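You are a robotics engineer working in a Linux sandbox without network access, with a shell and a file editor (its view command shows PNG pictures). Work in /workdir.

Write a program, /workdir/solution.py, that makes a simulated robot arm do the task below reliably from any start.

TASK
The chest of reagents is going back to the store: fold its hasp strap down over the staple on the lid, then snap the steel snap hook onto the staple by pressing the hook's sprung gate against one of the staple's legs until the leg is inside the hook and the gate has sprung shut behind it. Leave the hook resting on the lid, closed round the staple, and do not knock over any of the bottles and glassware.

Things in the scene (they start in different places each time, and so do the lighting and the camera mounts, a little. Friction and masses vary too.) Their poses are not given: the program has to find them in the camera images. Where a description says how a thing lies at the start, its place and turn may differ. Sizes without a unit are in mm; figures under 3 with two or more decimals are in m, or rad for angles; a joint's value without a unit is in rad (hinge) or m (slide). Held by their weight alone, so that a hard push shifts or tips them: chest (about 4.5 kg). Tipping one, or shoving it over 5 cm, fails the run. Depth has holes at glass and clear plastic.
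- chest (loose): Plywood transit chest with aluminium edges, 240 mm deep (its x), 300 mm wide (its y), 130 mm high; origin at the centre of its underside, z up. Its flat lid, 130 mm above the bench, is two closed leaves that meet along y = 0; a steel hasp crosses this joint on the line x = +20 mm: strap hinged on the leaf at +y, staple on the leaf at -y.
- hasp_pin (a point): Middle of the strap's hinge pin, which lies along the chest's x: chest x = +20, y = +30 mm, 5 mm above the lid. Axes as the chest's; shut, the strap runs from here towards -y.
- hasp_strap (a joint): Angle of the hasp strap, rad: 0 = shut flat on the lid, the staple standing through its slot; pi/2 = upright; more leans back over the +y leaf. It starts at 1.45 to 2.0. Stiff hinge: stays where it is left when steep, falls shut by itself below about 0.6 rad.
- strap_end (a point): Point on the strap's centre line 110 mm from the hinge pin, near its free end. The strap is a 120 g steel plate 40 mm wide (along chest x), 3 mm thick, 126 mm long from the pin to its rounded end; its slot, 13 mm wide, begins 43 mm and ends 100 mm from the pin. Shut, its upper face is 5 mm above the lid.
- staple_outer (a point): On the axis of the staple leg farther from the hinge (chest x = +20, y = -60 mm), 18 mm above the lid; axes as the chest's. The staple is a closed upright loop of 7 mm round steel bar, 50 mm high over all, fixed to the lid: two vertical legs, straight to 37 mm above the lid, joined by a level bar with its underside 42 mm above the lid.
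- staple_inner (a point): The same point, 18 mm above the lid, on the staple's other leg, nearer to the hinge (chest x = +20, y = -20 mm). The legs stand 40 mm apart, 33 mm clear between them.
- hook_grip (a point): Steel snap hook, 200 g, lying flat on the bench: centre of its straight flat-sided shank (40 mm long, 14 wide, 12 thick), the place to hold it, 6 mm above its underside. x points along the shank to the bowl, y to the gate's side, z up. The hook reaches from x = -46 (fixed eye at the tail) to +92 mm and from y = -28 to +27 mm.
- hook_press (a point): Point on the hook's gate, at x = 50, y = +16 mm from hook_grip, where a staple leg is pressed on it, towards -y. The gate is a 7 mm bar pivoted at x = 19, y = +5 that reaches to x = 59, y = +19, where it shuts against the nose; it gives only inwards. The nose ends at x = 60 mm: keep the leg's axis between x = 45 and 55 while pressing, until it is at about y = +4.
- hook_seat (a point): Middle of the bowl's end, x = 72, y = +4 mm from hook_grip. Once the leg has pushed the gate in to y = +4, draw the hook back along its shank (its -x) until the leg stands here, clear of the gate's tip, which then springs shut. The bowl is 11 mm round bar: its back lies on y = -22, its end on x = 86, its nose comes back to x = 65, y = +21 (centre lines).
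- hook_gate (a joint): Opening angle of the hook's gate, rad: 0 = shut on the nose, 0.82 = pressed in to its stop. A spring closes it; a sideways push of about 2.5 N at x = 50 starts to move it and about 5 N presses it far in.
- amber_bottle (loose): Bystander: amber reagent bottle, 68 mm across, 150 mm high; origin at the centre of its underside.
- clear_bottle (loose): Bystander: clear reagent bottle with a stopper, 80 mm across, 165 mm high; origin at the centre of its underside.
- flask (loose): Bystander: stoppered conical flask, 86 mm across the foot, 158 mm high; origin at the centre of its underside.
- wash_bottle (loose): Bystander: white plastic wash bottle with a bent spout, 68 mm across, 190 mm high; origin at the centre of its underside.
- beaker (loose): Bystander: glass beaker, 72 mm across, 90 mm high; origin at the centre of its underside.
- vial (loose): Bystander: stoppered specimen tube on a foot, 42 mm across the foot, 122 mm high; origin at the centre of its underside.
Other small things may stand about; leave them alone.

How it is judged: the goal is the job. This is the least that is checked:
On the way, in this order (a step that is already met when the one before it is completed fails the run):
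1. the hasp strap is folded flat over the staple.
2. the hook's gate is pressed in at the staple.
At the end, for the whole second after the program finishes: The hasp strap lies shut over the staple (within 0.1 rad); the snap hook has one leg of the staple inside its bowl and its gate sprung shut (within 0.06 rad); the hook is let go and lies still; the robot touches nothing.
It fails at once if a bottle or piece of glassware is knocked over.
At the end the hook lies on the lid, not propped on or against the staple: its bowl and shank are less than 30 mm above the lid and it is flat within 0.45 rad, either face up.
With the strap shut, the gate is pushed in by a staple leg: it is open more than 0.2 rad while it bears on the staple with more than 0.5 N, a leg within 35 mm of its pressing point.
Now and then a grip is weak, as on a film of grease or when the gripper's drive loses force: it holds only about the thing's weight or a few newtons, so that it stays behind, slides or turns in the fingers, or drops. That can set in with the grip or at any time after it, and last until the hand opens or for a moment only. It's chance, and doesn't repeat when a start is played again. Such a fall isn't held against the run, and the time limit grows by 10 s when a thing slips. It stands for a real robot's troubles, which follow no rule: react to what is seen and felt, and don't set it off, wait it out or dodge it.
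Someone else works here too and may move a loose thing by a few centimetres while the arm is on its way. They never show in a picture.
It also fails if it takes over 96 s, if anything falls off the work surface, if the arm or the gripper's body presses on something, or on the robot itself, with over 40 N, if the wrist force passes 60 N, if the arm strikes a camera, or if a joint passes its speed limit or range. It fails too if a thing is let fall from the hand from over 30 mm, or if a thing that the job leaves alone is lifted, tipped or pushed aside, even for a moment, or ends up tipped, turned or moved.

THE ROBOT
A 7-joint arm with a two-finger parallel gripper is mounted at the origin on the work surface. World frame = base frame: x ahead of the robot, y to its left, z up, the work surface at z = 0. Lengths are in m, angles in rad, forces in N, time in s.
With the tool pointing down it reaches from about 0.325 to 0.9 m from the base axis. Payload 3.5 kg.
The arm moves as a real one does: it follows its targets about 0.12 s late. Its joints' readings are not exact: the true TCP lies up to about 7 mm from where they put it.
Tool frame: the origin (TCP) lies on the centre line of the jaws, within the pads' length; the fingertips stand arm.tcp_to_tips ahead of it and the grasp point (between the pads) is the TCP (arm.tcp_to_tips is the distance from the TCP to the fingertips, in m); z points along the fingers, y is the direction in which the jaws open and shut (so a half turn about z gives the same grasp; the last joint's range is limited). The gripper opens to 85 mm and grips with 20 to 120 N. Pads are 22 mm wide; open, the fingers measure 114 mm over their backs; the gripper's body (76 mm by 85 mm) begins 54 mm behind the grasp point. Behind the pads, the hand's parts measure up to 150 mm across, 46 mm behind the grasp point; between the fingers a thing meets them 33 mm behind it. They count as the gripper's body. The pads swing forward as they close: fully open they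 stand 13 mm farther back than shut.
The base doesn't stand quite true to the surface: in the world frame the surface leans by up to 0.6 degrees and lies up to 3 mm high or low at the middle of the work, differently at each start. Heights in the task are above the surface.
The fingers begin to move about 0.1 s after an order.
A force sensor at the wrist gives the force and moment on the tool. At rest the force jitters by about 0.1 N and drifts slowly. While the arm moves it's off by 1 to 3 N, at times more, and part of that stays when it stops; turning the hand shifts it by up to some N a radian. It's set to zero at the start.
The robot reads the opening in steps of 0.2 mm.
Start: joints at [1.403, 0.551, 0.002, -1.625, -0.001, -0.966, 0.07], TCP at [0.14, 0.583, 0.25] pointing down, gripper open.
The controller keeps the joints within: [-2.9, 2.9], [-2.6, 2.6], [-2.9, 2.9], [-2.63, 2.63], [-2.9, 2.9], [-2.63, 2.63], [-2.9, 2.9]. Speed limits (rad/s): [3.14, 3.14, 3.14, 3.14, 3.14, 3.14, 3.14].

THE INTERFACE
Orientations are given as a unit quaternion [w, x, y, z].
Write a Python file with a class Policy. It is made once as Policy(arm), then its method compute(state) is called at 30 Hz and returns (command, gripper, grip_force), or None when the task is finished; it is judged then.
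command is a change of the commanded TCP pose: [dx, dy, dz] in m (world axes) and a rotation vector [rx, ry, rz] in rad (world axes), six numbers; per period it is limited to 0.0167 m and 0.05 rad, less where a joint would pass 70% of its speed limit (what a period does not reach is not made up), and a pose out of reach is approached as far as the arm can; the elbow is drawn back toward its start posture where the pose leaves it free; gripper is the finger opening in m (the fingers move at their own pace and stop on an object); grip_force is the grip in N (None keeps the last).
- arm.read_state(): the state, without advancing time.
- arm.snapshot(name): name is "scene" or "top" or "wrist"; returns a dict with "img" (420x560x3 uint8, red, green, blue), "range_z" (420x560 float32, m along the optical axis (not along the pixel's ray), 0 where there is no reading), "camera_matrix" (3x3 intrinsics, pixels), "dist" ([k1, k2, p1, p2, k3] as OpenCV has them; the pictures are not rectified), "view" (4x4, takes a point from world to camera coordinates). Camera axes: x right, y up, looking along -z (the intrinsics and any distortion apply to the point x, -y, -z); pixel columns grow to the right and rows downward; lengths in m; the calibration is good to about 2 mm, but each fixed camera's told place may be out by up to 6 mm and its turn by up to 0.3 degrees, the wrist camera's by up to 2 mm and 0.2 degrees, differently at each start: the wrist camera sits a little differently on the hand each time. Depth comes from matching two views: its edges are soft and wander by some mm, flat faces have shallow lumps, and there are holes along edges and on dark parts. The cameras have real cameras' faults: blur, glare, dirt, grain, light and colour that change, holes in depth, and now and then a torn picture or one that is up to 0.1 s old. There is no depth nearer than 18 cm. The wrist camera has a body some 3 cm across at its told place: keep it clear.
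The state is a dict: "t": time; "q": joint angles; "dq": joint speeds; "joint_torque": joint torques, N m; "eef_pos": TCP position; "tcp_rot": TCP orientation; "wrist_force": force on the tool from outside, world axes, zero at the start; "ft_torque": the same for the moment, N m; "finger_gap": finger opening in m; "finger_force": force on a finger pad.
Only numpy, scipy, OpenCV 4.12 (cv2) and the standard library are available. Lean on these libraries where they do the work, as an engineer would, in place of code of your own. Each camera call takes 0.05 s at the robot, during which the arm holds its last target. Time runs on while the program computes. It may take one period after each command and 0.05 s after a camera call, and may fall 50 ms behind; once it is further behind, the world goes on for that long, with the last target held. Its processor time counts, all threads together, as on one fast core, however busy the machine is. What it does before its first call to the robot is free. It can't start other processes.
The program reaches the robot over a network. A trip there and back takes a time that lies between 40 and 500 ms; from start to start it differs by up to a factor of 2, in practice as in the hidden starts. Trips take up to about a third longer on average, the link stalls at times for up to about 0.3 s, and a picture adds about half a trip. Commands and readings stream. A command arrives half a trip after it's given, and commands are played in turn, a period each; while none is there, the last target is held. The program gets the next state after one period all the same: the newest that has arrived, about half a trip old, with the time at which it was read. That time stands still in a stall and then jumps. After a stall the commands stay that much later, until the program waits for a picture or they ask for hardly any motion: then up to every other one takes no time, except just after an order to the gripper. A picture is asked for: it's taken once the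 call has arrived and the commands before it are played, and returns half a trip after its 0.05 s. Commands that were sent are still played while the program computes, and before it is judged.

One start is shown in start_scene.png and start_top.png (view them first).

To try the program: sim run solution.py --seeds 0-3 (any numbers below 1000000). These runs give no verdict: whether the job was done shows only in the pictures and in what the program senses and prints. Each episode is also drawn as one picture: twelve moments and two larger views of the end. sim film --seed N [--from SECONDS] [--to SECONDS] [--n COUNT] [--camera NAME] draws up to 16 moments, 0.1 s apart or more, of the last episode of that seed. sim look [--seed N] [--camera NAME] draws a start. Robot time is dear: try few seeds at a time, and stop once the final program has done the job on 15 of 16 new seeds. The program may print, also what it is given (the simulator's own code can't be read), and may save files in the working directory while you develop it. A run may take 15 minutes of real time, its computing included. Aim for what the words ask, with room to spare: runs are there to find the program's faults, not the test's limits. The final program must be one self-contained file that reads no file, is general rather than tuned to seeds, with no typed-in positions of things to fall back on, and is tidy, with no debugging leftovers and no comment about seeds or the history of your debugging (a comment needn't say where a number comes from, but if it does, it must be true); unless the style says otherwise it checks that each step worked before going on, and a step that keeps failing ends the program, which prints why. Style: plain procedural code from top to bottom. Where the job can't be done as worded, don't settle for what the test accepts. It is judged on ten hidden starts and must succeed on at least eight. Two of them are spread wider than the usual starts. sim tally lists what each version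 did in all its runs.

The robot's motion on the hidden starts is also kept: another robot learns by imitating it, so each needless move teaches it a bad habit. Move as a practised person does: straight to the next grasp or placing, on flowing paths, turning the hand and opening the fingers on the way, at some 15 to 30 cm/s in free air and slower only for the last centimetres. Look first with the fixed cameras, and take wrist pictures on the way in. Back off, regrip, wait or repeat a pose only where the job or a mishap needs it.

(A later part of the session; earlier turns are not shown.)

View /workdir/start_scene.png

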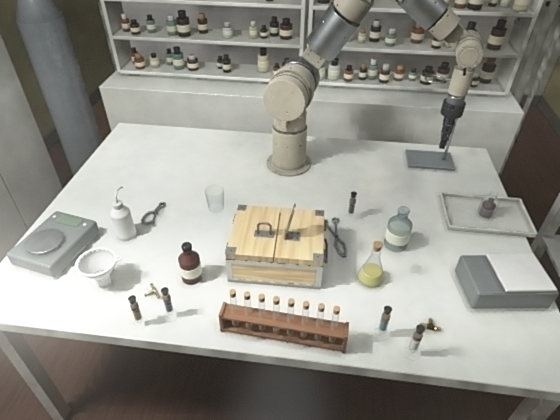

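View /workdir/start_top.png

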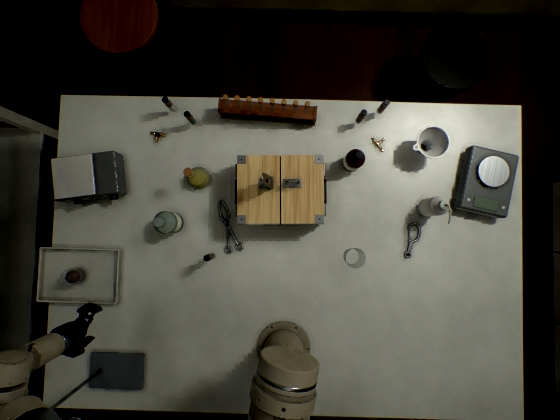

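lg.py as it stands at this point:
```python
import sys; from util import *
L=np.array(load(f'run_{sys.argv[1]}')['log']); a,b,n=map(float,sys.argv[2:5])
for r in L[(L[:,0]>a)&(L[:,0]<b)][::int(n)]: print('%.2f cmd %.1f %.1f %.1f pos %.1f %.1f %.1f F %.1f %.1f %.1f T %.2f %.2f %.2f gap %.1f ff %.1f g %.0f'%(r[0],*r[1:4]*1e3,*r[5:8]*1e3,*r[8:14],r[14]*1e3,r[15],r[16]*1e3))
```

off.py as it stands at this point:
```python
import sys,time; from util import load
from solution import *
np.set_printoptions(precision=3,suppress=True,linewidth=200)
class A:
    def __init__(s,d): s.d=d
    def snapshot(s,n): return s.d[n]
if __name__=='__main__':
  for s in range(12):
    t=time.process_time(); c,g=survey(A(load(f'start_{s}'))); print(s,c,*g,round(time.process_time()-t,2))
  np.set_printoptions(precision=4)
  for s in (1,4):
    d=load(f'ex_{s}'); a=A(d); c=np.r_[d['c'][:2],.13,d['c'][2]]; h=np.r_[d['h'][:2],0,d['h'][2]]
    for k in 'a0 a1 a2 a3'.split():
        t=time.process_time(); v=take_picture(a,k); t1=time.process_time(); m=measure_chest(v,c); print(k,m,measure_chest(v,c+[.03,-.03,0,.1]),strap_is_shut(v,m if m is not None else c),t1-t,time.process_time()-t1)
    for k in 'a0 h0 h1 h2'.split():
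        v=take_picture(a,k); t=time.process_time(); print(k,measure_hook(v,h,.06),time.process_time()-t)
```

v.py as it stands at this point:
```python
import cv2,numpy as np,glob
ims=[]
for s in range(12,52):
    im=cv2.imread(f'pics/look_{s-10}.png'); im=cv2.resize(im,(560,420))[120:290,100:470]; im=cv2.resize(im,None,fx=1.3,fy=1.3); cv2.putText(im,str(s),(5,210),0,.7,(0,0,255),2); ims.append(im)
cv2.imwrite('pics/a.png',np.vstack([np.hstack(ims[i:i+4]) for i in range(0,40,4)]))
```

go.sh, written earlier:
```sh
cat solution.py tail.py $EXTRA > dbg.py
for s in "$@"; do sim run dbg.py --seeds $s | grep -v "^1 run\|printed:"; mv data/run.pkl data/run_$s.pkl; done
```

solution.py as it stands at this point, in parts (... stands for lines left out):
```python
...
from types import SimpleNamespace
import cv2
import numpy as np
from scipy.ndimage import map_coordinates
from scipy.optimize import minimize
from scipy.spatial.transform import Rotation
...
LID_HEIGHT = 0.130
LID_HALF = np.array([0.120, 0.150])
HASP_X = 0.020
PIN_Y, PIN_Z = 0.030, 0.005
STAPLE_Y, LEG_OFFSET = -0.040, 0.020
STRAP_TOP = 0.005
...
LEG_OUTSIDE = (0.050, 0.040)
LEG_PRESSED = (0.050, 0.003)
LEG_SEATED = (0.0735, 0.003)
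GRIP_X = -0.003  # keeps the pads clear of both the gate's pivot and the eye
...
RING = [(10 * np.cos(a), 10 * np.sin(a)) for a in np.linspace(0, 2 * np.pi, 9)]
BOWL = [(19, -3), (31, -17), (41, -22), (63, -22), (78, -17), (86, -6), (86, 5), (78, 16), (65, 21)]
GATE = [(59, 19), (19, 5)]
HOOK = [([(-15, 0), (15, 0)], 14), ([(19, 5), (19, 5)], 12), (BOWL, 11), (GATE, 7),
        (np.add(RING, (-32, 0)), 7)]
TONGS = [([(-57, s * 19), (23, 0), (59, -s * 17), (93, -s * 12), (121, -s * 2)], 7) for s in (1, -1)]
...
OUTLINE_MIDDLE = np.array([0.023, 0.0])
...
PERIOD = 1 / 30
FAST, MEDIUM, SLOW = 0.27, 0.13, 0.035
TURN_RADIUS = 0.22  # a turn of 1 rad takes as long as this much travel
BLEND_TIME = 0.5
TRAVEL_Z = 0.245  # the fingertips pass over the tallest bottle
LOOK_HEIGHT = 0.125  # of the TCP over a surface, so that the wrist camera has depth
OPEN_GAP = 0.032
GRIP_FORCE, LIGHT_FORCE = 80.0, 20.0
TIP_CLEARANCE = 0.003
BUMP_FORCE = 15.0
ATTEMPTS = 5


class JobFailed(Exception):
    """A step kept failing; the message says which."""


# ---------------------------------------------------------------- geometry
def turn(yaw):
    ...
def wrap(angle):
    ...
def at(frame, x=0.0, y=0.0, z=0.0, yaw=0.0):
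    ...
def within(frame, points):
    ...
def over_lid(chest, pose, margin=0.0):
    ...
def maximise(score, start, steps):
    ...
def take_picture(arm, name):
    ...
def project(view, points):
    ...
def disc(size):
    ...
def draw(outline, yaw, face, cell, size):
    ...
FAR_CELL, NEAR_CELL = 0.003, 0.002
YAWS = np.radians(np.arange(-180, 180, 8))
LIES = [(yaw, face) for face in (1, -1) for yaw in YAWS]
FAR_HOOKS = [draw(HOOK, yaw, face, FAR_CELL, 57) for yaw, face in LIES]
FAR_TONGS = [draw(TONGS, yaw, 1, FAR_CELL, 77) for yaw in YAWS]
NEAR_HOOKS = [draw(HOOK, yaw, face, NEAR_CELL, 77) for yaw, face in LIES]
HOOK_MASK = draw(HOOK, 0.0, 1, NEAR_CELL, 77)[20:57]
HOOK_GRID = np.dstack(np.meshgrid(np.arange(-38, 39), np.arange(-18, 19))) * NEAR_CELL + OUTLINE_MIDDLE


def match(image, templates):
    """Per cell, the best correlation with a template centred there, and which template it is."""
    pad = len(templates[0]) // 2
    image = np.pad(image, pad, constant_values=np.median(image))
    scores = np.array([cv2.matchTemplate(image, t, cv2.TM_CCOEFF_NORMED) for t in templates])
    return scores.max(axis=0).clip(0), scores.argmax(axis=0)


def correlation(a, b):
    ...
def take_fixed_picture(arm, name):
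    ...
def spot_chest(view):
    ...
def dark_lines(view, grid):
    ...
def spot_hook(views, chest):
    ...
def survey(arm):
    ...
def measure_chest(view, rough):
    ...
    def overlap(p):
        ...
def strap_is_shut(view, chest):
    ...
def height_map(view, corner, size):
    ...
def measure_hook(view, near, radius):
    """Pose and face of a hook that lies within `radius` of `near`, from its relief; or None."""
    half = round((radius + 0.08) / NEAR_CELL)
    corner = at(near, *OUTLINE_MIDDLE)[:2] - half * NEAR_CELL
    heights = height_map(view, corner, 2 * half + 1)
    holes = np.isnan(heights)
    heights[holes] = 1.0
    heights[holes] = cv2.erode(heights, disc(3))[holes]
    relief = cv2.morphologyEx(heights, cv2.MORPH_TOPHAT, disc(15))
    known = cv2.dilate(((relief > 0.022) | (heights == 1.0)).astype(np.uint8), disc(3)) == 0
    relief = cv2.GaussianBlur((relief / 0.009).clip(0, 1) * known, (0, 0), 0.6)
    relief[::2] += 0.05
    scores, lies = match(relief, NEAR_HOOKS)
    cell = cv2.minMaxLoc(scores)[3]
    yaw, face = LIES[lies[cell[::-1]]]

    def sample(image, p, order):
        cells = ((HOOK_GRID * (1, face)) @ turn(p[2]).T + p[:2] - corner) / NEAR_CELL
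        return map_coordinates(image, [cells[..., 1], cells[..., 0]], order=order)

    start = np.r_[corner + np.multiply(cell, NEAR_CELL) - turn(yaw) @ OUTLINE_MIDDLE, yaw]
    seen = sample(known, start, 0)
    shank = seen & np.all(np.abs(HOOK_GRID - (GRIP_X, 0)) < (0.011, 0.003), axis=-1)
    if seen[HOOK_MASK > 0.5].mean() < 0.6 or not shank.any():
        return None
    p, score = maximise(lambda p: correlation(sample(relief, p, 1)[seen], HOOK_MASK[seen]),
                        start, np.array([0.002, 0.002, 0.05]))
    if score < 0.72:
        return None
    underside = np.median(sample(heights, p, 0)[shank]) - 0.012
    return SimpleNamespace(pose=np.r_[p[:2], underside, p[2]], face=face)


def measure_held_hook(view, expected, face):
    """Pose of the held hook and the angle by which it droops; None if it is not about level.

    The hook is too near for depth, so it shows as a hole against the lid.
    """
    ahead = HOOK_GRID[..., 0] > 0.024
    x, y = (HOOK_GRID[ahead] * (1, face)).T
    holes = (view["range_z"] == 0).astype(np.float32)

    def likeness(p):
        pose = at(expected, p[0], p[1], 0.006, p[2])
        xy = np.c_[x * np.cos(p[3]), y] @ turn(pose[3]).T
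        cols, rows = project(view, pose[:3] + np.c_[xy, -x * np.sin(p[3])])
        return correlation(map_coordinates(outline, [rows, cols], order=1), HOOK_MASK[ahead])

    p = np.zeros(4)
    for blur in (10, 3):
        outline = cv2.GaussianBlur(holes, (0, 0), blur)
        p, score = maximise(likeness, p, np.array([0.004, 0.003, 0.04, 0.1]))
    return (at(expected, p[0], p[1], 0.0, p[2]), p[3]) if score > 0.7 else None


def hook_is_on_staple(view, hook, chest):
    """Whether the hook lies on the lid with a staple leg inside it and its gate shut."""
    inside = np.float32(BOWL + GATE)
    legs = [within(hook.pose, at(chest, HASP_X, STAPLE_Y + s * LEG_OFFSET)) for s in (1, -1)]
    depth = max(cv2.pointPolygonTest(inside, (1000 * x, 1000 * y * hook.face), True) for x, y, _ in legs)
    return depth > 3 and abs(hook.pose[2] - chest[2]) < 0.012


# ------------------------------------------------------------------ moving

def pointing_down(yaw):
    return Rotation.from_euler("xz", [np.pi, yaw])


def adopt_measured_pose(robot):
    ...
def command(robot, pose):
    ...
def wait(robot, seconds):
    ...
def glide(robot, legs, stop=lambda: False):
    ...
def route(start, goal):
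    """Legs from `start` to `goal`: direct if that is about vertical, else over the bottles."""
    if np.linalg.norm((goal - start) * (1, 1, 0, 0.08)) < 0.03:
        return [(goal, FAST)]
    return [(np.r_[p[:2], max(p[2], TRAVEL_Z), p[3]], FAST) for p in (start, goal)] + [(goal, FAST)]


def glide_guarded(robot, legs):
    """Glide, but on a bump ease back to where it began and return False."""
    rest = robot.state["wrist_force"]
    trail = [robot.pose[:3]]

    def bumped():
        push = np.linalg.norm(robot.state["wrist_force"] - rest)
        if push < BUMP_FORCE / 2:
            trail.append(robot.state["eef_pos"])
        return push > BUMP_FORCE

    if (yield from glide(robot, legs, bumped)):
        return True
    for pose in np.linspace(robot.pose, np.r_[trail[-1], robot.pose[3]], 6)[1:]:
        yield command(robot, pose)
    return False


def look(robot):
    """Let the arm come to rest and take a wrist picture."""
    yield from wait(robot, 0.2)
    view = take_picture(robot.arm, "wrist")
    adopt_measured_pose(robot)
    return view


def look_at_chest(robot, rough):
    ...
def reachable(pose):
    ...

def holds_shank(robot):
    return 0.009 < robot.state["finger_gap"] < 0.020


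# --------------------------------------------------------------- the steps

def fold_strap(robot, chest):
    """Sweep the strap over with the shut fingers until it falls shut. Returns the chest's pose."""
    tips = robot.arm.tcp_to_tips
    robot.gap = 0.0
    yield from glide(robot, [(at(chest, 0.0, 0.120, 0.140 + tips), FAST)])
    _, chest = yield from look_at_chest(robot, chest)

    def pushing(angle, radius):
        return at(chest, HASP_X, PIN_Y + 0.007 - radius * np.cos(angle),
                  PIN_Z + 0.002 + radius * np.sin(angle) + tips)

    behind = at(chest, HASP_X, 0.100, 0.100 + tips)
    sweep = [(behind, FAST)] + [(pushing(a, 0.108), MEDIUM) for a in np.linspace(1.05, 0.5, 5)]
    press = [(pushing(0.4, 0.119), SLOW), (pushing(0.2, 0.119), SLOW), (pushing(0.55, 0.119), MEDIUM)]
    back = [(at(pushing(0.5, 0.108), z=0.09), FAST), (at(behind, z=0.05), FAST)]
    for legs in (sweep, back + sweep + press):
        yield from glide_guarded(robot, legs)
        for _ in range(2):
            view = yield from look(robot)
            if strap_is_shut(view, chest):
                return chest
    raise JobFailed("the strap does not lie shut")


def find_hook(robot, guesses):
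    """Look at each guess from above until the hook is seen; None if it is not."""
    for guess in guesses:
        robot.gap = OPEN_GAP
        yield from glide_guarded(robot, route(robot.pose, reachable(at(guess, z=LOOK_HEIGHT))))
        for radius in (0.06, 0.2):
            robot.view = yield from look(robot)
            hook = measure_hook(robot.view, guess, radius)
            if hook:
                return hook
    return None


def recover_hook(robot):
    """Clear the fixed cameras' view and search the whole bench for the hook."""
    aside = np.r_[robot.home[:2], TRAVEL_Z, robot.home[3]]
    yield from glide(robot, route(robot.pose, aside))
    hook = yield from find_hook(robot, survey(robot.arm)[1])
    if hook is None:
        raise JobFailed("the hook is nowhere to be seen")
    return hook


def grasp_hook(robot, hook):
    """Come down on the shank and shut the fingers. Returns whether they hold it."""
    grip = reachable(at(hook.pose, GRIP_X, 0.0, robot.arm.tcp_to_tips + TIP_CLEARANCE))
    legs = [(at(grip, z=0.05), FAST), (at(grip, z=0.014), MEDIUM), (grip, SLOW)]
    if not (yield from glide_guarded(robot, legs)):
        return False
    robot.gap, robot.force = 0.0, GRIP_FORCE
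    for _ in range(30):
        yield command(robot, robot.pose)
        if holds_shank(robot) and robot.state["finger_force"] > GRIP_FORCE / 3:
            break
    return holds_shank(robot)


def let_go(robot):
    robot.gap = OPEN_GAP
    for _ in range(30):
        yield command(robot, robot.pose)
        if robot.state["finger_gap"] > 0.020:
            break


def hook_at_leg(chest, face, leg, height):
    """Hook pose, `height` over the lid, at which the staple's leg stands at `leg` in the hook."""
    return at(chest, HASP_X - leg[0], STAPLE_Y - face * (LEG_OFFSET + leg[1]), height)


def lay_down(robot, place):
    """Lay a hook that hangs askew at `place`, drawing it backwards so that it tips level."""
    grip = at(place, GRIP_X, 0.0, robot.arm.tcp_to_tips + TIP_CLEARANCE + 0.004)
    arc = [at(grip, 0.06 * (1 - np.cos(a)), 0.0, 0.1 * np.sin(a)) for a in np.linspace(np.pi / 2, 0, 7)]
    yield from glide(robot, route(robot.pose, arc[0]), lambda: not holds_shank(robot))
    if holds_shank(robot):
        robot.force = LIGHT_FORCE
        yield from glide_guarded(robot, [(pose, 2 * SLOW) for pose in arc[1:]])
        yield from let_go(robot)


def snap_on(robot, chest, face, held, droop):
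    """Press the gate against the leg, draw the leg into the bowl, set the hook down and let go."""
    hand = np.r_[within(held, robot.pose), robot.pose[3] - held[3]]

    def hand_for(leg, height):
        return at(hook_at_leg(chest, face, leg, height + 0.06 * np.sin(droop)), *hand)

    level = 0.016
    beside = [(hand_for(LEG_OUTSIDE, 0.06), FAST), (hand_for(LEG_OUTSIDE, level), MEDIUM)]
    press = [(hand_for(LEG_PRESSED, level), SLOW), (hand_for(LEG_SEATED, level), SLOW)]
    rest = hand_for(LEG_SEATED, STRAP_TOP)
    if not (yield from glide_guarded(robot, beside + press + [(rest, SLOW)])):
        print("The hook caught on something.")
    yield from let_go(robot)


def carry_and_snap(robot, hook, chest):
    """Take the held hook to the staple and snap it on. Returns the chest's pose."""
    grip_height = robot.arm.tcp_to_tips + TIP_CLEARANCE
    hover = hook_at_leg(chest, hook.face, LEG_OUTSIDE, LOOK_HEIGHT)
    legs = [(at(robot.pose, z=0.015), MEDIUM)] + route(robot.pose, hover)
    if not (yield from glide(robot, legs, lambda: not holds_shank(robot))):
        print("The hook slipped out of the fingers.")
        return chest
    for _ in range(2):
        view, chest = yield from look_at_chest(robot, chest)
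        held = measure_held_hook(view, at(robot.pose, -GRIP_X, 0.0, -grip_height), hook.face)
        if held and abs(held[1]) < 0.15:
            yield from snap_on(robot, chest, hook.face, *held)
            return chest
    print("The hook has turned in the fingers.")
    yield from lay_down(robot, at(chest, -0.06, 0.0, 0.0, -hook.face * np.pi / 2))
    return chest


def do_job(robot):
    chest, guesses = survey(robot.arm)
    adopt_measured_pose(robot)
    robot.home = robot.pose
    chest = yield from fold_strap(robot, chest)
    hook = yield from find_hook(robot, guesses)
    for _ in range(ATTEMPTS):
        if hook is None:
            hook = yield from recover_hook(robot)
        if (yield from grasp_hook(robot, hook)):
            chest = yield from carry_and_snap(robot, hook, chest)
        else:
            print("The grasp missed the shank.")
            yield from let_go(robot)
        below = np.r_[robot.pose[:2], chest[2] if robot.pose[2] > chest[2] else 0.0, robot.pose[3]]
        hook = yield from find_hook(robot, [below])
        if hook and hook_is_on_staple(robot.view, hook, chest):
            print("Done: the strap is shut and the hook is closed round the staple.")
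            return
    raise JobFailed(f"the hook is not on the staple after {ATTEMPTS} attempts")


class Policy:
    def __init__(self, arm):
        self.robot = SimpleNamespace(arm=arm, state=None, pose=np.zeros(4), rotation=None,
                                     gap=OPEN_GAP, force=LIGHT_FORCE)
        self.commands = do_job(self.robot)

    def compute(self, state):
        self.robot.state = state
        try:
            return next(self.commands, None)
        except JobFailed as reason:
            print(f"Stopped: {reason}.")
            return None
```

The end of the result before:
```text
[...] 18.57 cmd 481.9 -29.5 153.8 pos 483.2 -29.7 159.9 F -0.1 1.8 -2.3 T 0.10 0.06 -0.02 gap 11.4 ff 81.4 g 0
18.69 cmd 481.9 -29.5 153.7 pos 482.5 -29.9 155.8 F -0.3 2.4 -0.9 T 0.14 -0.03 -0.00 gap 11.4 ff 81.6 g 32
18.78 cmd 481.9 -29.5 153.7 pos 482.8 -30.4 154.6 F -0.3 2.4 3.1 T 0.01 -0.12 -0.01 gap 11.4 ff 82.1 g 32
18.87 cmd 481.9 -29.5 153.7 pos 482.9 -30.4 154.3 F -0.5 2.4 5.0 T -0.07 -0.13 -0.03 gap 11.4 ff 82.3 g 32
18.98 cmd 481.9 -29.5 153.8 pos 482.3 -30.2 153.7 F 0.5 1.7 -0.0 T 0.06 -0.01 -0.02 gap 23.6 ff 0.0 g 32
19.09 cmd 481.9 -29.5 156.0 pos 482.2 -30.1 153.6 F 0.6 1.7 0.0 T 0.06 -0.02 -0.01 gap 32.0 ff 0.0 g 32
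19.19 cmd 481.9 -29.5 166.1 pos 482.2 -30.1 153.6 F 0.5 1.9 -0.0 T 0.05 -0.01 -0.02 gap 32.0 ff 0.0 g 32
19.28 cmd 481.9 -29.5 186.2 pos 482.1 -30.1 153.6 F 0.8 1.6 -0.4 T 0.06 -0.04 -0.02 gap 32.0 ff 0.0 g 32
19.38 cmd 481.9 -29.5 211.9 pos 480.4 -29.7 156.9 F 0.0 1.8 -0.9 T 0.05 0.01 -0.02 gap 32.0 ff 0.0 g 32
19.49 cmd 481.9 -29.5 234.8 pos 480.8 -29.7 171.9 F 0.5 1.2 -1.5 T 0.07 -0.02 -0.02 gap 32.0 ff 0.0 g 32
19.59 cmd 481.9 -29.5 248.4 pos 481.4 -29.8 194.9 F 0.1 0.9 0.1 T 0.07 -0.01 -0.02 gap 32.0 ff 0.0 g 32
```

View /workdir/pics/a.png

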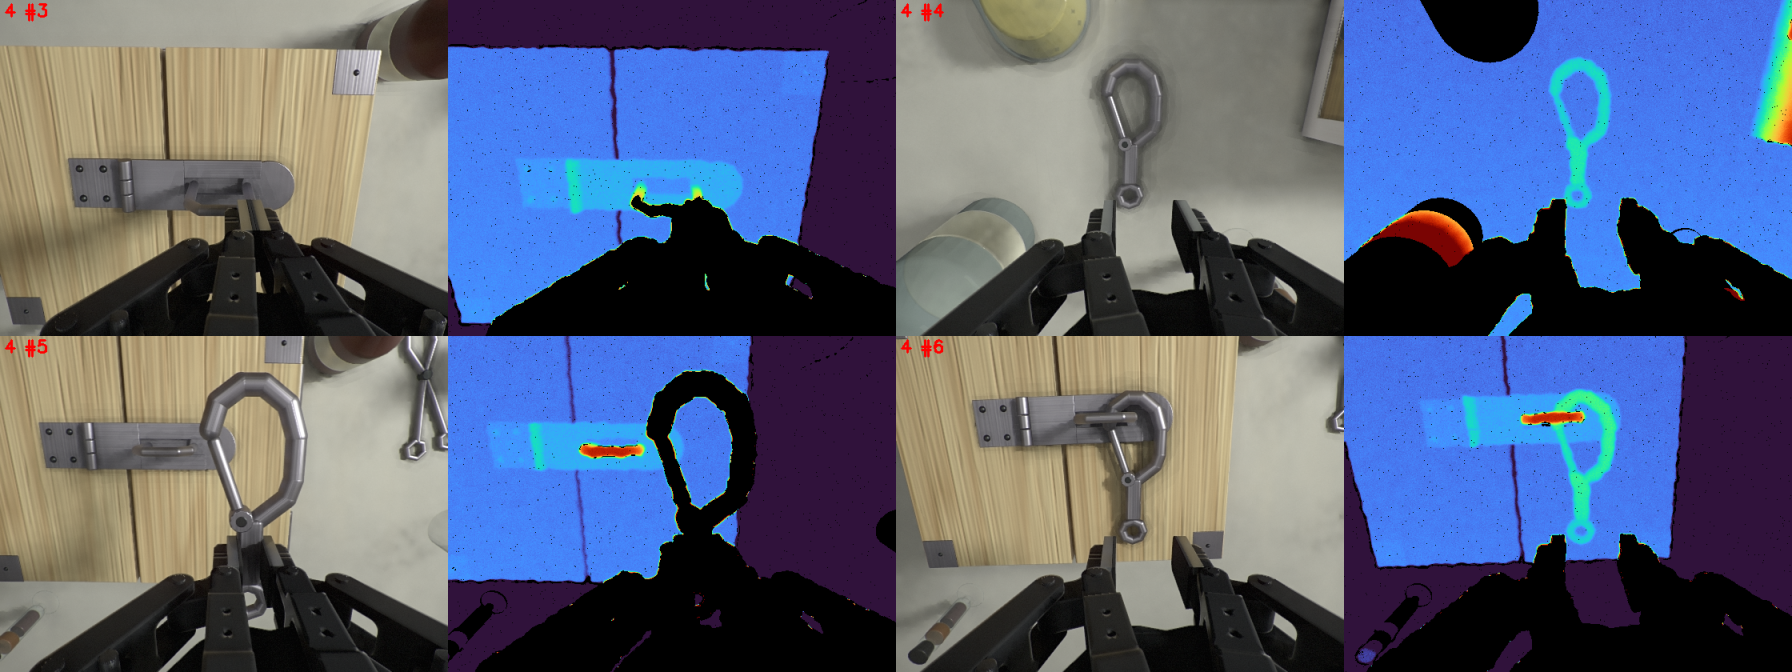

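```bash
cd /workdir; python3 lg.py 4 12.0 12.4 1; cat > v.py <<'E'
from off import *
d=load('run_4'); a=A(d['snaps']); v=take_picture(a,5); st=v['st']; x,y,_=Rotation.from_quat(st['tcp_rot'],scalar_first=True).apply([1,0,0])
pose=np.r_[st['eef_pos'],np.arctan2(y,x)]
out=[]
for v,h in ((v,at(pose,.003,-.0005,-.022)),(take_picture(a,4),np.array([ 0.5258,  0.3478, -0.0023, -0.3512]))):
    g=np.dstack(np.meshgrid(np.arange(-55,105,.125),np.arange(-35,35,.125)))/1000
    W=np.dstack([g@turn(h[3]).T+h[:2],np.full(g.shape[:2],h[2]+.006)]); u,w=project(v,W)
    im=cv2.remap(v['img'][:,:,::-1],u,w,cv2.INTER_CUBIC); m=np.zeros(im.shape[:2],np.uint8)
    for l,wd in HOOK: cv2.polylines(m,[np.int32((np.array(l)+[55,35])*8)],False,255,wd*8)
    im[cv2.Canny(m,50,100)>0]=(0,0,255); im[cv2.Canny(cv2.remap(np.uint8(v['range_z']==0)*255,u,w,1),50,100)>0]=(0,255,0); out.append(im)
cv2.imwrite('pics/a.png',np.vstack(out))
E
python3 v.py
```

View /workdir/pics/a.png

```text
12.03 cmd 523.0 348.8 19.7 pos 522.8 348.5 19.2 F 0.6 1.6 -0.1 T 0.05 -0.01 -0.02 gap 32.0 ff 0.0 g 0
12.07 cmd 523.0 348.8 19.7 pos 522.8 348.6 19.2 F 0.5 1.8 0.1 T 0.06 -0.02 -0.01 gap 32.0 ff 0.0 g 0
12.11 cmd 523.0 348.8 19.7 pos 522.9 348.6 19.2 F 0.6 1.7 -0.1 T 0.06 -0.01 -0.01 gap 30.6 ff 0.0 g 0
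12.14 cmd 523.0 348.8 19.7 pos 523.2 348.9 19.5 F 0.1 2.2 3.1 T 0.21 0.08 -0.02 gap 26.0 ff 1.4 g 0
12.18 cmd 523.0 348.8 19.7 pos 523.4 349.0 19.7 F 0.4 2.2 6.2 T 0.04 -0.05 -0.01 gap 21.3 ff 3.0 g 0
12.21 cmd 523.0 348.8 19.7 pos 523.6 348.9 19.9 F 0.6 2.3 4.3 T 0.09 0.02 -0.01 gap 16.2 ff 1.9 g 0
12.23 cmd 523.0 348.8 19.7 pos 523.5 348.8 20.0 F -4.2 3.3 33.6 T 0.70 0.77 -0.06 gap 12.8 ff 41.5 g 0
12.28 cmd 523.0 348.8 19.9 pos 523.8 348.9 20.2 F -0.1 3.4 11.8 T 0.41 0.15 -0.01 gap 11.4 ff 85.1 g 0
12.30 cmd 523.0 348.8 20.2 pos 523.8 349.0 20.1 F -1.4 1.9 17.7 T 0.08 0.39 -0.03 gap 11.4 ff 86.3 g 0
12.30 cmd 523.0 348.8 20.8 pos 523.8 349.0 20.1 F -1.4 1.9 17.7 T 0.08 0.39 -0.03 gap 11.4 ff 86.3 g 0
12.30 cmd 523.0 348.8 22.0 pos 523.8 349.0 20.1 F -1.4 1.9 17.7 T 0.08 0.39 -0.03 gap 11.4 ff 86.3 g 0
```

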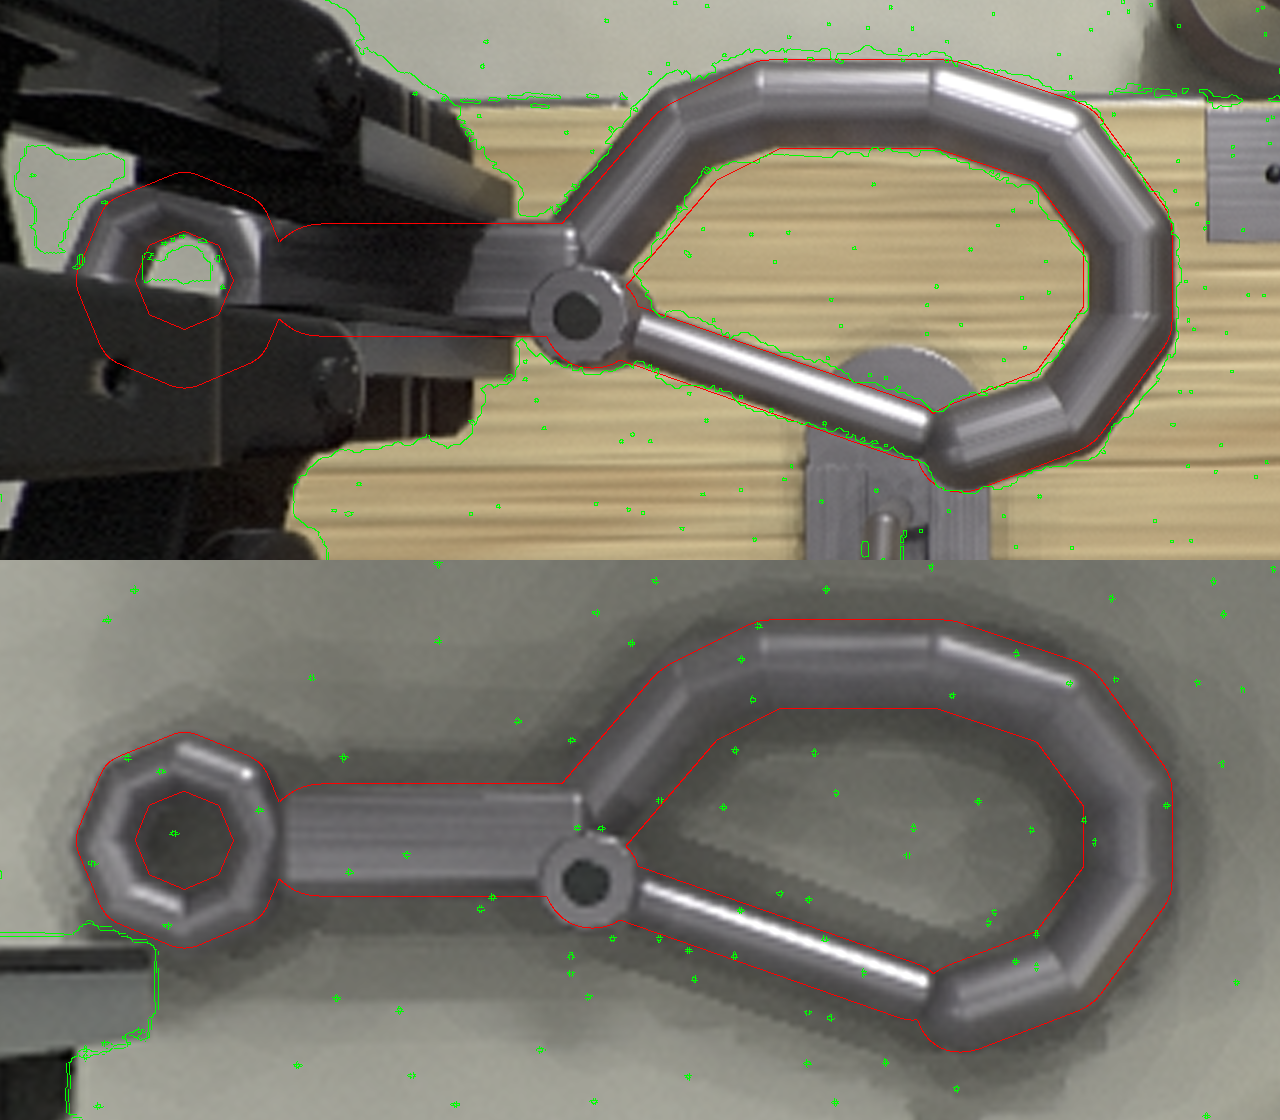

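```bash
cd /workdir; python3 - <<'E'
s=open('solution.py').read()
def rep(a,b):
    global s
    assert s.count(a)==1,a
    s=s.replace(a,b)
def between(a,b,new):
    global s
    i=s.index(a); j=s.index(b,i); s=s[:i]+new+s[j:]
rep("TIP_CLEARANCE = 0.003","TIP_CLEARANCE = 0.004")
rep("BUMP_FORCE = 15.0\n","BUMP_FORCE = 15.0\nGATE_TORQUE = 0.1  # N m about the vertical; a pressed gate gives more than this\n")
between("    def sample(image, p, order):","# ------------------------------------------------------------------ moving",'''    def sample(image, p, order, xy=HOOK_GRID):
        cells = ((xy * (1, face)) @ turn(p[2]).T + p[:2] - corner) / NEAR_CELL
        return map_coordinates(image, [cells[..., 1], cells[..., 0]], order=order)

    start = np.r_[corner + np.multiply(cell, NEAR_CELL) - turn(yaw) @ OUTLINE_MIDDLE, yaw]
    seen = sample(known, start, 0)
    shank = seen & np.all(np.abs(HOOK_GRID - (GRIP_X, 0)) < (0.011, 0.003), axis=-1)
    if seen[HOOK_MASK > 0.5].mean() < 0.6 or not shank.any():
        return None
    p, score = maximise(lambda p: correlation(sample(relief, p, 1)[seen], HOOK_MASK[seen]),
                        start, np.array([0.002, 0.002, 0.05]))
    if score < 0.72:
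        return None
    underside = np.median(sample(heights, p, 0)[shank]) - 0.012
    gate = GATE_ANGLES[sample(relief, p, 1, GATE_FAN).mean(axis=1).argmax()]
    return SimpleNamespace(pose=np.r_[p[:2], underside, p[2]], face=face, gate=gate)


def measure_held_hook(view, expected, face):
    """Pose of the held hook and the angle by which it droops; None if it is not about level.

    The hook is too near for depth, so it shows as a hole against the lid.
    """
    ahead = HOOK_GRID[..., 0] > 0.024
    x, y = (HOOK_GRID[ahead] * (1, face)).T
    holes = (view["range_z"] == 0).astype(np.float32)

    def likeness(p):
        pose = at(expected, p[0], p[1], 0.006)
        xy = np.c_[x * np.cos(p[2]), y] @ turn(pose[3]).T
        cols, rows = project(view, pose[:3] + np.c_[xy, -x * np.sin(p[2])])
        return correlation(map_coordinates(outline, [rows, cols], order=1), HOOK_MASK[ahead])

    p = np.zeros(3)
    for blur in (10, 3):
        outline = cv2.GaussianBlur(holes, (0, 0), blur)
        p, score = maximise(likeness, p, np.array([0.004, 0.003, 0.1]))
    return (at(expected, p[0], p[1]), p[2]) if score > 0.8 and abs(p[2]) < 0.15 else None


def nearest_leg(hook, chest):
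    """Foot of the staple leg deepest in the hook, and how far inside the shut outline it is (m)."""
    feet = [at(chest, HASP_X, STAPLE_Y + side * LEG_OFFSET) for side in (1, -1)]
    depths = [cv2.pointPolygonTest(np.float32(BOWL + GATE), (x, y * hook.face), True) / 1000
              for x, y, _ in 1000 * within(hook.pose, np.array(feet))]
    return feet[np.argmax(depths)], max(depths)


def hook_is_on_staple(hook, chest):
    """Whether the hook lies on the lid with a staple leg inside it and its gate shut."""
    return nearest_leg(hook, chest)[1] > 0.003 and hook.gate < 0.15 and abs(hook.pose[2] - chest[2]) < 0.012


''')
rep("NEAR_CELL + OUTLINE_MIDDLE\n","""NEAR_CELL + OUTLINE_MIDDLE
GATE_ANGLES = np.arange(0.0, 0.82, 0.04)
GATE_FAN = 0.001 * np.array([GATE[1] + np.outer(np.linspace(0.3, 0.7, 9), turn(-a) @ np.subtract(*GATE))
                             for a in GATE_ANGLES])
""")
rep('"""Pose and face of a hook that lies within `radius` of `near`, from its relief; or None."""','"""Pose, face and gate angle of a hook lying within `radius` of `near`, from its relief; or None."""')
between("def glide_guarded","def look(robot)",'''def glide_guarded(robot, legs, stop=lambda: False):
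    """Glide, but on a bump ease back to where the contact began and return False."""
    rest = robot.state["wrist_force"]
    free = robot.state["eef_pos"]

    def bumped():
        nonlocal free
        push = np.linalg.norm(robot.state["wrist_force"] - rest)
        if push < BUMP_FORCE / 2:
            free = robot.state["eef_pos"]
        return push > BUMP_FORCE

    arrived = yield from glide(robot, legs, lambda: bumped() or stop())
    if not arrived and bumped():
        for pose in np.linspace(robot.pose, np.r_[free, robot.pose[3]], 6)[1:]:
            yield command(robot, pose)
    return arrived


''')
between("def fold_strap","class Policy",'''def fold_strap(robot, chest):
    """Sweep the strap over with the shut fingers until it falls shut. Returns the chest's pose."""
    tips = robot.arm.tcp_to_tips

    def pushing(angle, radius):
        return at(chest, HASP_X, PIN_Y + 0.007 - radius * np.cos(angle),
                  PIN_Z + 0.002 + radius * np.sin(angle) + tips)

    robot.gap = 0.0
    for attempt in range(3):
        rise = [(np.r_[robot.pose[:2], chest[2] + 0.15 + tips, chest[3]], FAST)] if attempt else []
        yield from glide(robot, rise + [(at(chest, 0.0, 0.12, 0.145 + tips), FAST)])
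        view, chest = yield from look_at_chest(robot, chest)
        if strap_is_shut(view, chest):
            return chest
        legs = [(at(chest, HASP_X, 0.10, 0.10 + tips), FAST)]
        legs += [(pushing(angle, 0.108), MEDIUM) for angle in np.linspace(1.05, 0.5, 5)]
        if attempt:
            legs += [(pushing(angle, 0.119), SLOW) for angle in (0.4, 0.2, 0.5)]
        yield from glide_guarded(robot, legs)
        for _ in range(2):
            if strap_is_shut((yield from look(robot)), chest):
                return chest
    raise JobFailed("the strap does not lie shut")


def find_hook(robot, guess):
    """Bring the opened hand over the hook, starting from a guess. Returns (hook or None, picture)."""
    robot.gap = OPEN_GAP
    for _ in range(2):
        yield from glide(robot, route(robot.pose, reachable(at(guess, z=LOOK_HEIGHT))))
        for radius in (0.06, 0.2):
            view = yield from look(robot)
            hook = measure_hook(view, guess, radius)
            if hook:
                break
        if hook is None or np.linalg.norm(within(guess, at(hook.pose, 0.05)) - (0.05, 0, 0)) < 0.06:
            break
        guess = hook.pose
    return hook, view


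def search_for_hook(robot, guesses):
    """Try the guesses; failing those, clear the fixed cameras' view and try new ones."""
    for attempt in range(3):
        if attempt:
            yield from glide(robot, route(robot.pose, robot.home))
            guesses = survey(robot.arm)[1]
        for guess in guesses:
            hook, _ = yield from find_hook(robot, guess)
            if hook:
                return hook
    raise JobFailed("the hook is nowhere to be seen")


def hand_on(robot, hook_pose):
    """The hand's pose when it holds the shank of a hook at `hook_pose`."""
    return at(hook_pose, GRIP_X, 0.0, robot.arm.tcp_to_tips + TIP_CLEARANCE)


def grasp_hook(robot, hook):
    """Come down on the shank and shut the fingers, lightly at first. Returns whether they hold it."""
    grip = reachable(hand_on(robot, hook.pose))
    legs = [(at(grip, z=0.06), FAST), (at(grip, z=0.014), MEDIUM), (grip, SLOW)]
    if not (yield from glide_guarded(robot, legs)):
        return False
    robot.gap, robot.force = 0.0, LIGHT_FORCE
    for _ in range(30):
        yield command(robot, robot.pose)
        if holds_shank(robot) and robot.state["finger_force"] > LIGHT_FORCE / 2:
            break
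    robot.force = GRIP_FORCE
    return holds_shank(robot)


def let_go(robot):
    robot.gap = OPEN_GAP
    for _ in range(30):
        yield command(robot, robot.pose)
        if robot.state["finger_gap"] > 0.020:
            break


def carry_hook(robot, hook, chest):
    """Lift the hook and bring it above the side of the staple. Returns whether it is still held."""
    lift = at(robot.pose, z=0.015)
    foot, depth = nearest_leg(hook, chest)
    if depth > -0.015:
        away = (at(hook.pose, 0.055) - foot)[:2]
        lift[:2] += 0.015 * away / np.linalg.norm(away)
    hover = at(leg_to_press(chest, hook.face), -LEG_OUTSIDE[0], -LEG_OUTSIDE[1] * hook.face, LOOK_HEIGHT)
    yield from glide(robot, [(lift, MEDIUM)] + route(lift, hover), lambda: not holds_shank(robot))
    return holds_shank(robot)


def leg_to_press(chest, face):
    """Foot of the staple leg that the gate meets when the hook points along the chest's x."""
    return at(chest, HASP_X, STAPLE_Y - face * LEG_OFFSET)


def lay_down(robot, chest, face):
    """Lay a hook that hangs askew on the lid, drawing it backwards so that it tips level."""
    grip = hand_on(robot, at(chest, -0.06, -0.02 * face, 0.004, -face * np.pi / 2))
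    arc = [at(grip, 0.06 * (1 - np.cos(a)), 0.0, 0.1 * np.sin(a)) for a in np.linspace(np.pi / 2, 0, 7)]
    yield from glide(robot, route(robot.pose, arc[0]), lambda: not holds_shank(robot))
    robot.force = LIGHT_FORCE
    yield from glide_guarded(robot, [(pose, 2 * SLOW) for pose in arc[1:]], lambda: not holds_shank(robot))


def snap_on(robot, held, face, foot, approach):
    """Press the gate on the leg at `foot`, draw the leg into the bowl and lower the hook to the lid.

    `held` is the hook's pose now; `approach` says that it has yet to come down beside the leg.
    Returns whether the hook has come low enough to be let go.
    """
    hand = np.r_[within(held, robot.pose), wrap(robot.pose[3] - held[3])]
    rest = robot.state["ft_torque"][2]
    torques = [0.0]

    def hand_for(leg, height):
        return reachable(at(at(foot, -leg[0], -leg[1] * face, height), *hand))

    def slipped():
        torques.append(face * (rest - robot.state["ft_torque"][2]))
        return not holds_shank(robot)

    legs = [(hand_for(LEG_OUTSIDE, 0.06), FAST), (hand_for(LEG_OUTSIDE, PRESS_HEIGHT), MEDIUM),
            (hand_for(LEG_PRESSED, PRESS_HEIGHT), SLOW)] if approach else []
    legs += [(hand_for(LEG_SEATED, PRESS_HEIGHT), SLOW), (hand_for(LEG_SEATED, REST_HEIGHT), SLOW)]
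    if not (yield from glide_guarded(robot, legs, slipped)):
        print("The hook caught on something or slipped at the staple.")
        return robot.pose[2] < hand_for(LEG_SEATED, PRESS_HEIGHT + 0.004)[2]
    yield from wait(robot, 0.15)
    if max(torques) < GATE_TORQUE:
        print("The gate was not felt to open.")
    elif face * (rest - robot.state["ft_torque"][2]) > GATE_TORQUE:
        print("The gate still bears on the leg.")
        yield from glide_guarded(robot, [(at(robot.pose, -0.005), SLOW / 2)])
    return True


def put_hook_on_staple(robot, hook, chest):
    """Take the grasped hook to the staple and snap it on; if that goes wrong, lay it down."""
    if hook.gate > 0.15 and nearest_leg(hook, chest)[1] > -0.003:
        print("The leg is stuck in the hook's mouth.")
        foot = np.r_[nearest_leg(hook, chest)[0][:3], hook.pose[3]]
        yield from snap_on(robot, hook.pose, hook.face, foot, approach=False)
        return
    if not (yield from carry_hook(robot, hook, chest)):
        print("The hook slipped out of the fingers.")
        return
    for _ in range(2):
        view, chest = yield from look_at_chest(robot, chest)
        expected = at(robot.pose, *-hand_on(robot, np.zeros(4)))
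        held = measure_held_hook(view, expected, hook.face)
        if held is not None:
            break
    else:
        print("The hook has shifted in the fingers.")
    foot = leg_to_press(chest, hook.face)
    if held is None or not (yield from snap_on(robot, held, hook.face, foot, approach=True)):
        yield from lay_down(robot, chest, hook.face)


def do_job(robot):
    chest, guesses = survey(robot.arm)
    adopt_measured_pose(robot)
    robot.home = robot.pose
    chest = yield from fold_strap(robot, chest)
    hook = yield from search_for_hook(robot, guesses)
    for _ in range(ATTEMPTS):
        if (yield from grasp_hook(robot, hook)):
            yield from put_hook_on_staple(robot, hook, chest)
        else:
            print("The grasp missed the shank.")
        yield from let_go(robot)
        below = np.r_[robot.pose[:2], chest[2] if robot.pose[2] > chest[2] else 0.0, robot.pose[3]]
        hook, view = yield from find_hook(robot, below)
        if hook is None:
            hook = yield from search_for_hook(robot, [])
        elif over_lid(chest, hook.pose):
            measured = measure_chest(view, chest)
            chest = chest if measured is None else measured
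        if hook_is_on_staple(hook, chest):
            print("Done: the strap is shut and the hook is closed round the staple.")
            return
    raise JobFailed(f"the hook is not on the staple after {ATTEMPTS} attempts")


''')
rep("    return (at(expected, p[0], p[1]), p[2]) if score > 0.8 and abs(p[2]) < 0.15 else None","    if score < 0.8 or abs(p[2]) > 0.15:\n        return None\n    return at(expected, p[0], p[1], -0.06 * np.sin(p[2]))")
rep("Pose of the held hook and the angle by which it droops; None if it is not about level.","Pose of the held hook, at the height of its bowl; None if it is gone or far from level.")
rep("GRIP_X = ","PRESS_HEIGHT, REST_HEIGHT = 0.016, 0.007  # of the hook's underside over the lid\nGRIP_X = ")
open('solution.py','w').write(s)
E
bash go.sh 0 8 11 20 38 13
```

```text
seed 0: ran (21.97 s, 1.18 s of it while the program computed)
  peaks (forces smoothed over 0.04 s; joint_speed as a share of its limit): {'wrist_N': 6.81, 'joint_speed': 0.18}
    0.0 #1 spot_chest [ 0.5718  0.0495  0.13   -0.4002] | 5ms
    0.0 #1 spot_hook [array([0.4894, 0.4011, 0.    , 0.3491]), array([ 0.7971, -0.3131,  0.    , -1.885 ]), array([ 0.6108, -0.331 ,  0.    ,  1.6057])] | 630ms
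    4.5 #2 measure_chest [ 0.5652  0.0533  0.1282 -0.3719] | [ 0.5612  0.0526 -0.3719] 92.76 23ms
    4.5 #2 strap_is_shut False | 3ms
    7.0 #3 strap_is_shut True | 0ms
    10.2 #4 measure_hook namespace(pose=array([0.498 , 0.4015, 0.0033, 0.251 ]), face=1, gate=np.float64(0.0)) | [0.498  0.4015 0.251 ] 0.96 54ms
    15.4 #5 measure_chest [ 0.5645  0.0507  0.1307 -0.3759] | [ 0.5671  0.0534 -0.3759] 90.92 20ms
    15.4 #5 measure_held_hook [ 0.5042 -0.0299  0.2307 -0.3711] | [ 0.0005 -0.0003 -0.0197] 0.97 19ms
    20.1 #6 measure_hook namespace(pose=array([ 0.4907,  0.0119,  0.1318, -0.3799]), face=1, gate=np.float64(0.0)) | [ 0.4907  0.0119 -0.3799] 0.95 51ms
    20.1 #6 measure_chest [ 0.5639  0.0513  0.1305 -0.3725] | [ 0.5677  0.0535 -0.3725] 95.42 23ms
    20.1 #6 hook_is_on_staple True | 0ms
    Done: the strap is shut and the hook is closed round the staple.
seed 0 drawn, picture: /workdir/pics/film_16_0.png
seed 8: ran (21.07 s, 1.15 s of it while the program computed)
  peaks (forces smoothed over 0.04 s; joint_speed as a share of its limit): {'wrist_N': 7.89, 'joint_speed': 0.18}; upsets: ['chest was moved 16 mm at 15.9 s']
    0.0 #1 spot_chest [ 0.5883  0.1036  0.13   -0.0795] | 3ms
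    0.0 #1 spot_hook [array([ 0.5935, -0.2552,  0.    , -0.2094]), array([ 0.6988, -0.2568,  0.    , -3.002 ]), array([ 0.7971, -0.3173,  0.    , -2.0246])] | 599ms
    4.3 #2 measure_chest [ 0.5864  0.1106  0.1252 -0.0762] | [ 0.5831  0.1109 -0.0762] 93.57 25ms
    4.3 #2 strap_is_shut False | 0ms
    6.9 #3 strap_is_shut True | 0ms
    9.6 #4 measure_hook namespace(pose=array([ 0.5929, -0.2569, -0.0024, -0.1336]), face=1, gate=np.float64(0.0)) | [ 0.5929 -0.2569 -0.1336] 0.96 54ms
    14.4 #5 measure_chest [ 0.5877  0.1107  0.127  -0.082 ] | [ 0.5896  0.1122 -0.082 ] 92.66 22ms
    14.4 #5 measure_held_hook [ 0.5512  0.0123  0.2285 -0.078 ] | [ 0.0002 -0.0001 -0.0365] 0.98 19ms
    19.3 #6 measure_hook namespace(pose=array([ 0.5321,  0.0551,  0.1282, -0.0547]), face=1, gate=np.float64(0.0)) | [ 0.5321  0.0551 -0.0547] 0.95 50ms
    19.3 #6 measure_chest [ 0.5926  0.1208  0.1268 -0.0924] | [ 0.5952  0.1229 -0.0924] 99.91 27ms
    19.3 #6 hook_is_on_staple True | 0ms
    Done: the strap is shut and the hook is closed round the staple.
seed 8 drawn, picture: /workdir/pics/film_17_8.png
seed 11: ran (22.19 s, 1.15 s of it while the program computed)
  peaks (forces smoothed over 0.04 s; joint_speed as a share of its limit): {'wrist_N': 9.73, 'joint_speed': 0.19}
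    0.0 #1 spot_chest [0.5127 0.0973 0.13   0.0435] | 3ms
    0.0 #1 spot_hook [array([ 0.3737, -0.4232,  0.    , -0.4887]), array([ 0.5834, -0.3963,  0.    ,  1.3265]), array([0.8084, 0.4819, 0.    , 2.3038])] | 591ms
    4.0 #2 measure_chest [0.5177 0.1051 0.1227 0.0691] | [0.5159 0.1001 0.0691] 95.48 21ms
    4.0 #2 strap_is_shut False | 0ms
    6.7 #3 strap_is_shut True | 0ms
    10.1 #4 measure_hook namespace(pose=array([ 0.3708, -0.421 , -0.0051, -0.4096]), face=1, gate=np.float64(0.0)) | [ 0.3708 -0.421  -0.4096] 0.96 52ms
    15.4 #5 measure_chest [0.5195 0.1003 0.1241 0.0635] | [0.5217 0.1035 0.0635] 93.79 21ms
    15.4 #5 measure_held_hook [0.4972 0.0025 0.227  0.0683] | [-0.0001 -0.0007 -0.0523] 0.98 19ms
    20.3 #6 measure_hook namespace(pose=array([0.4694, 0.0346, 0.1248, 0.0667]), face=1, gate=np.float64(0.0)) | [0.4694 0.0346 0.0667] 0.95 50ms
    20.3 #6 measure_chest [0.5183 0.101  0.1239 0.0686] | [0.5215 0.1024 0.0686] 99.13 22ms
    20.3 #6 hook_is_on_staple True | 0ms
    Done: the strap is shut and the hook is closed round the staple.
seed 11 drawn, picture: /workdir/pics/film_18_11.png
seed 20: ran (24.37 s, 1.19 s of it while the program computed)
  peaks (forces smoothed over 0.04 s; joint_speed as a share of its limit): {'wrist_N': 6.93, 'joint_speed': 0.22}; upsets: ['chest was moved 26 mm at 5.4 s']
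    0.0 #1 spot_chest [ 0.5467 -0.0358  0.13    0.1941] | 4ms
    0.0 #1 spot_hook [array([ 0.5117, -0.4628,  0.    ,  0.4887]), array([ 0.6085, -0.4098,  0.    , -2.5831]), array([0.6028, 0.3278, 0.    , 3.002 ])] | 563ms
    4.3 #2 measure_chest [ 0.5468 -0.0255  0.1272  0.1861] | [ 0.5436 -0.0261  0.1861] 96.09 23ms
    4.3 #2 strap_is_shut False | 0ms
    6.9 #3 strap_is_shut False | 0ms
    7.6 #4 strap_is_shut False | 0ms
    9.5 #5 measure_chest [ 0.5244 -0.008   0.1274  0.1906] | [ 0.5225 -0.0108  0.1906] 99.84 31ms
    9.5 #5 strap_is_shut True | 0ms
    13.0 #6 measure_hook namespace(pose=array([ 0.515 , -0.4582,  0.0015,  0.5395]), face=1, gate=np.float64(0.0)) | [ 0.515  -0.4582  0.5395] 0.96 47ms
    17.9 #7 measure_chest [ 0.5266 -0.0099  0.1291  0.1844] | [ 0.5288 -0.0076  0.1844] 92.87 21ms
    17.9 #7 measure_held_hook [ 0.516  -0.1111  0.2335  0.1886] | [-0.0002  0.0003 -0.0726] 0.98 19ms
    22.6 #8 measure_hook namespace(pose=array([ 0.4861, -0.0819,  0.1299,  0.1891]), face=1, gate=np.float64(0.0)) | [ 0.4861 -0.0819  0.1891] 0.95 53ms
    22.6 #8 measure_chest [ 0.5253 -0.0093  0.129   0.1899] | [ 0.5287 -0.0078  0.1899] 96.95 24ms
    22.6 #8 hook_is_on_staple True | 0ms
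    Done: the strap is shut and the hook is closed round the staple.
seed 20 drawn, picture: /workdir/pics/film_19_20.png
seed 38: ran (27.51 s, 1.27 s of it while the program computed)
  peaks (forces smoothed over 0.04 s; joint_speed as a share of its limit): {'wrist_N': 9.27, 'joint_speed': 0.17}; upsets: ['chest was moved 34 mm at 4.8 s']
    0.0 #1 spot_chest [0.5575 0.0493 0.13   0.3751] | 3ms
    0.0 #1 spot_hook [array([ 0.5541, -0.2944,  0.    , -0.0698]), array([ 0.6628, -0.2928,  0.    , -3.002 ]), array([ 0.8029, -0.3189,  0.    , -2.1642])] | 551ms
    4.0 #2 measure_chest [0.5507 0.0531 0.1283 0.3718] | [0.5503 0.0469 0.3718] 98.63 25ms
    4.0 #2 strap_is_shut False | 0ms
    6.5 #3 strap_is_shut False | 0ms
    6.9 #4 strap_is_shut False | 0ms
    8.8 #5 measure_chest [0.5551 0.0144 0.1287 0.3764] | [0.5551 0.0144 0.3764] 97.54 26ms
    8.8 #5 strap_is_shut False | 4ms
    13.7 #6 strap_is_shut True | 0ms
    16.2 #7 measure_hook namespace(pose=array([ 0.5467, -0.2995,  0.0017, -0.0081]), face=1, gate=np.float64(0.0)) | [ 0.5467 -0.2995 -0.0081] 0.96 50ms
    20.8 #8 measure_chest [0.5599 0.0156 0.1304 0.3603] | [0.5624 0.0186 0.3603] 92.98 18ms
    20.8 #8 measure_held_hook [ 0.5654 -0.0897  0.2313  0.3757] | [-0.0006 -0.0005 -0.0267] 0.98 23ms
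    25.8 #9 measure_hook namespace(pose=array([ 0.5324, -0.0611,  0.131 ,  0.3606]), face=1, gate=np.float64(0.0)) | [ 0.5324 -0.0611  0.3606] 0.96 53ms
    25.8 #9 measure_chest [0.5586 0.0155 0.1303 0.3712] | [0.5628 0.018  0.3712] 96.35 27ms
    25.8 #9 hook_is_on_staple True | 0ms
    Done: the strap is shut and the hook is closed round the staple.
seed 38 drawn, picture: /workdir/pics/film_20_38.png
seed 13: ran (24.31 s, 1.28 s of it while the program computed)
  peaks (forces smoothed over 0.04 s; joint_speed as a share of its limit): {'wrist_N': 8.93, 'joint_speed': 0.27}; upsets: ['chest was moved 32 mm at 5.7 s']
    0.0 #1 spot_chest [ 0.5833  0.0541  0.13   -0.1753] | 4ms
    0.0 #1 spot_hook [array([ 0.5447,  0.3088,  0.    , -0.4887]), array([ 0.7654, -0.3489,  0.    ,  0.3491]), array([ 0.5845, -0.6158,  0.    ,  0.2094])] | 599ms
    4.6 #2 measure_chest [ 0.5764  0.0563  0.1259 -0.1461] | [ 0.5734  0.054  -0.1461] 93.88 21ms
    4.6 #2 strap_is_shut False | 0ms
    7.2 #3 strap_is_shut False | 1ms
    7.8 #4 strap_is_shut False | 0ms
    9.7 #5 measure_chest [ 0.5587  0.027   0.1264 -0.1433] | [ 0.5564  0.0273 -0.1433] 96.65 25ms
    9.7 #5 strap_is_shut True | 0ms
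    11.8 #6 measure_hook namespace(pose=array([ 0.5325,  0.3122, -0.001 , -0.5444]), face=1, gate=np.float64(0.0)) | [ 0.5325  0.3122 -0.5444] 0.96 51ms
    17.2 #7 measure_chest [ 0.56    0.0262  0.128  -0.1522] | [ 0.5625  0.0286 -0.1522] 90.5 20ms
    17.2 #7 measure_held_hook [ 0.5177 -0.0689  0.2295 -0.1423] | [ 0.0005 -0.0008 -0.0288] 0.95 19ms
    22.4 #8 measure_hook namespace(pose=array([ 0.4974, -0.0284,  0.1293, -0.1478]), face=1, gate=np.float64(0.0)) | [ 0.4974 -0.0284 -0.1478] 0.96 50ms
    22.4 #8 measure_chest [ 0.5597  0.0271  0.1278 -0.1487] | [ 0.5625  0.0278 -0.1487] 97.37 27ms
    22.4 #8 hook_is_on_staple True | 0ms
    Done: the strap is shut and the hook is closed round the staple.
seed 13 drawn, picture: /workdir/pics/film_21_13.png
```

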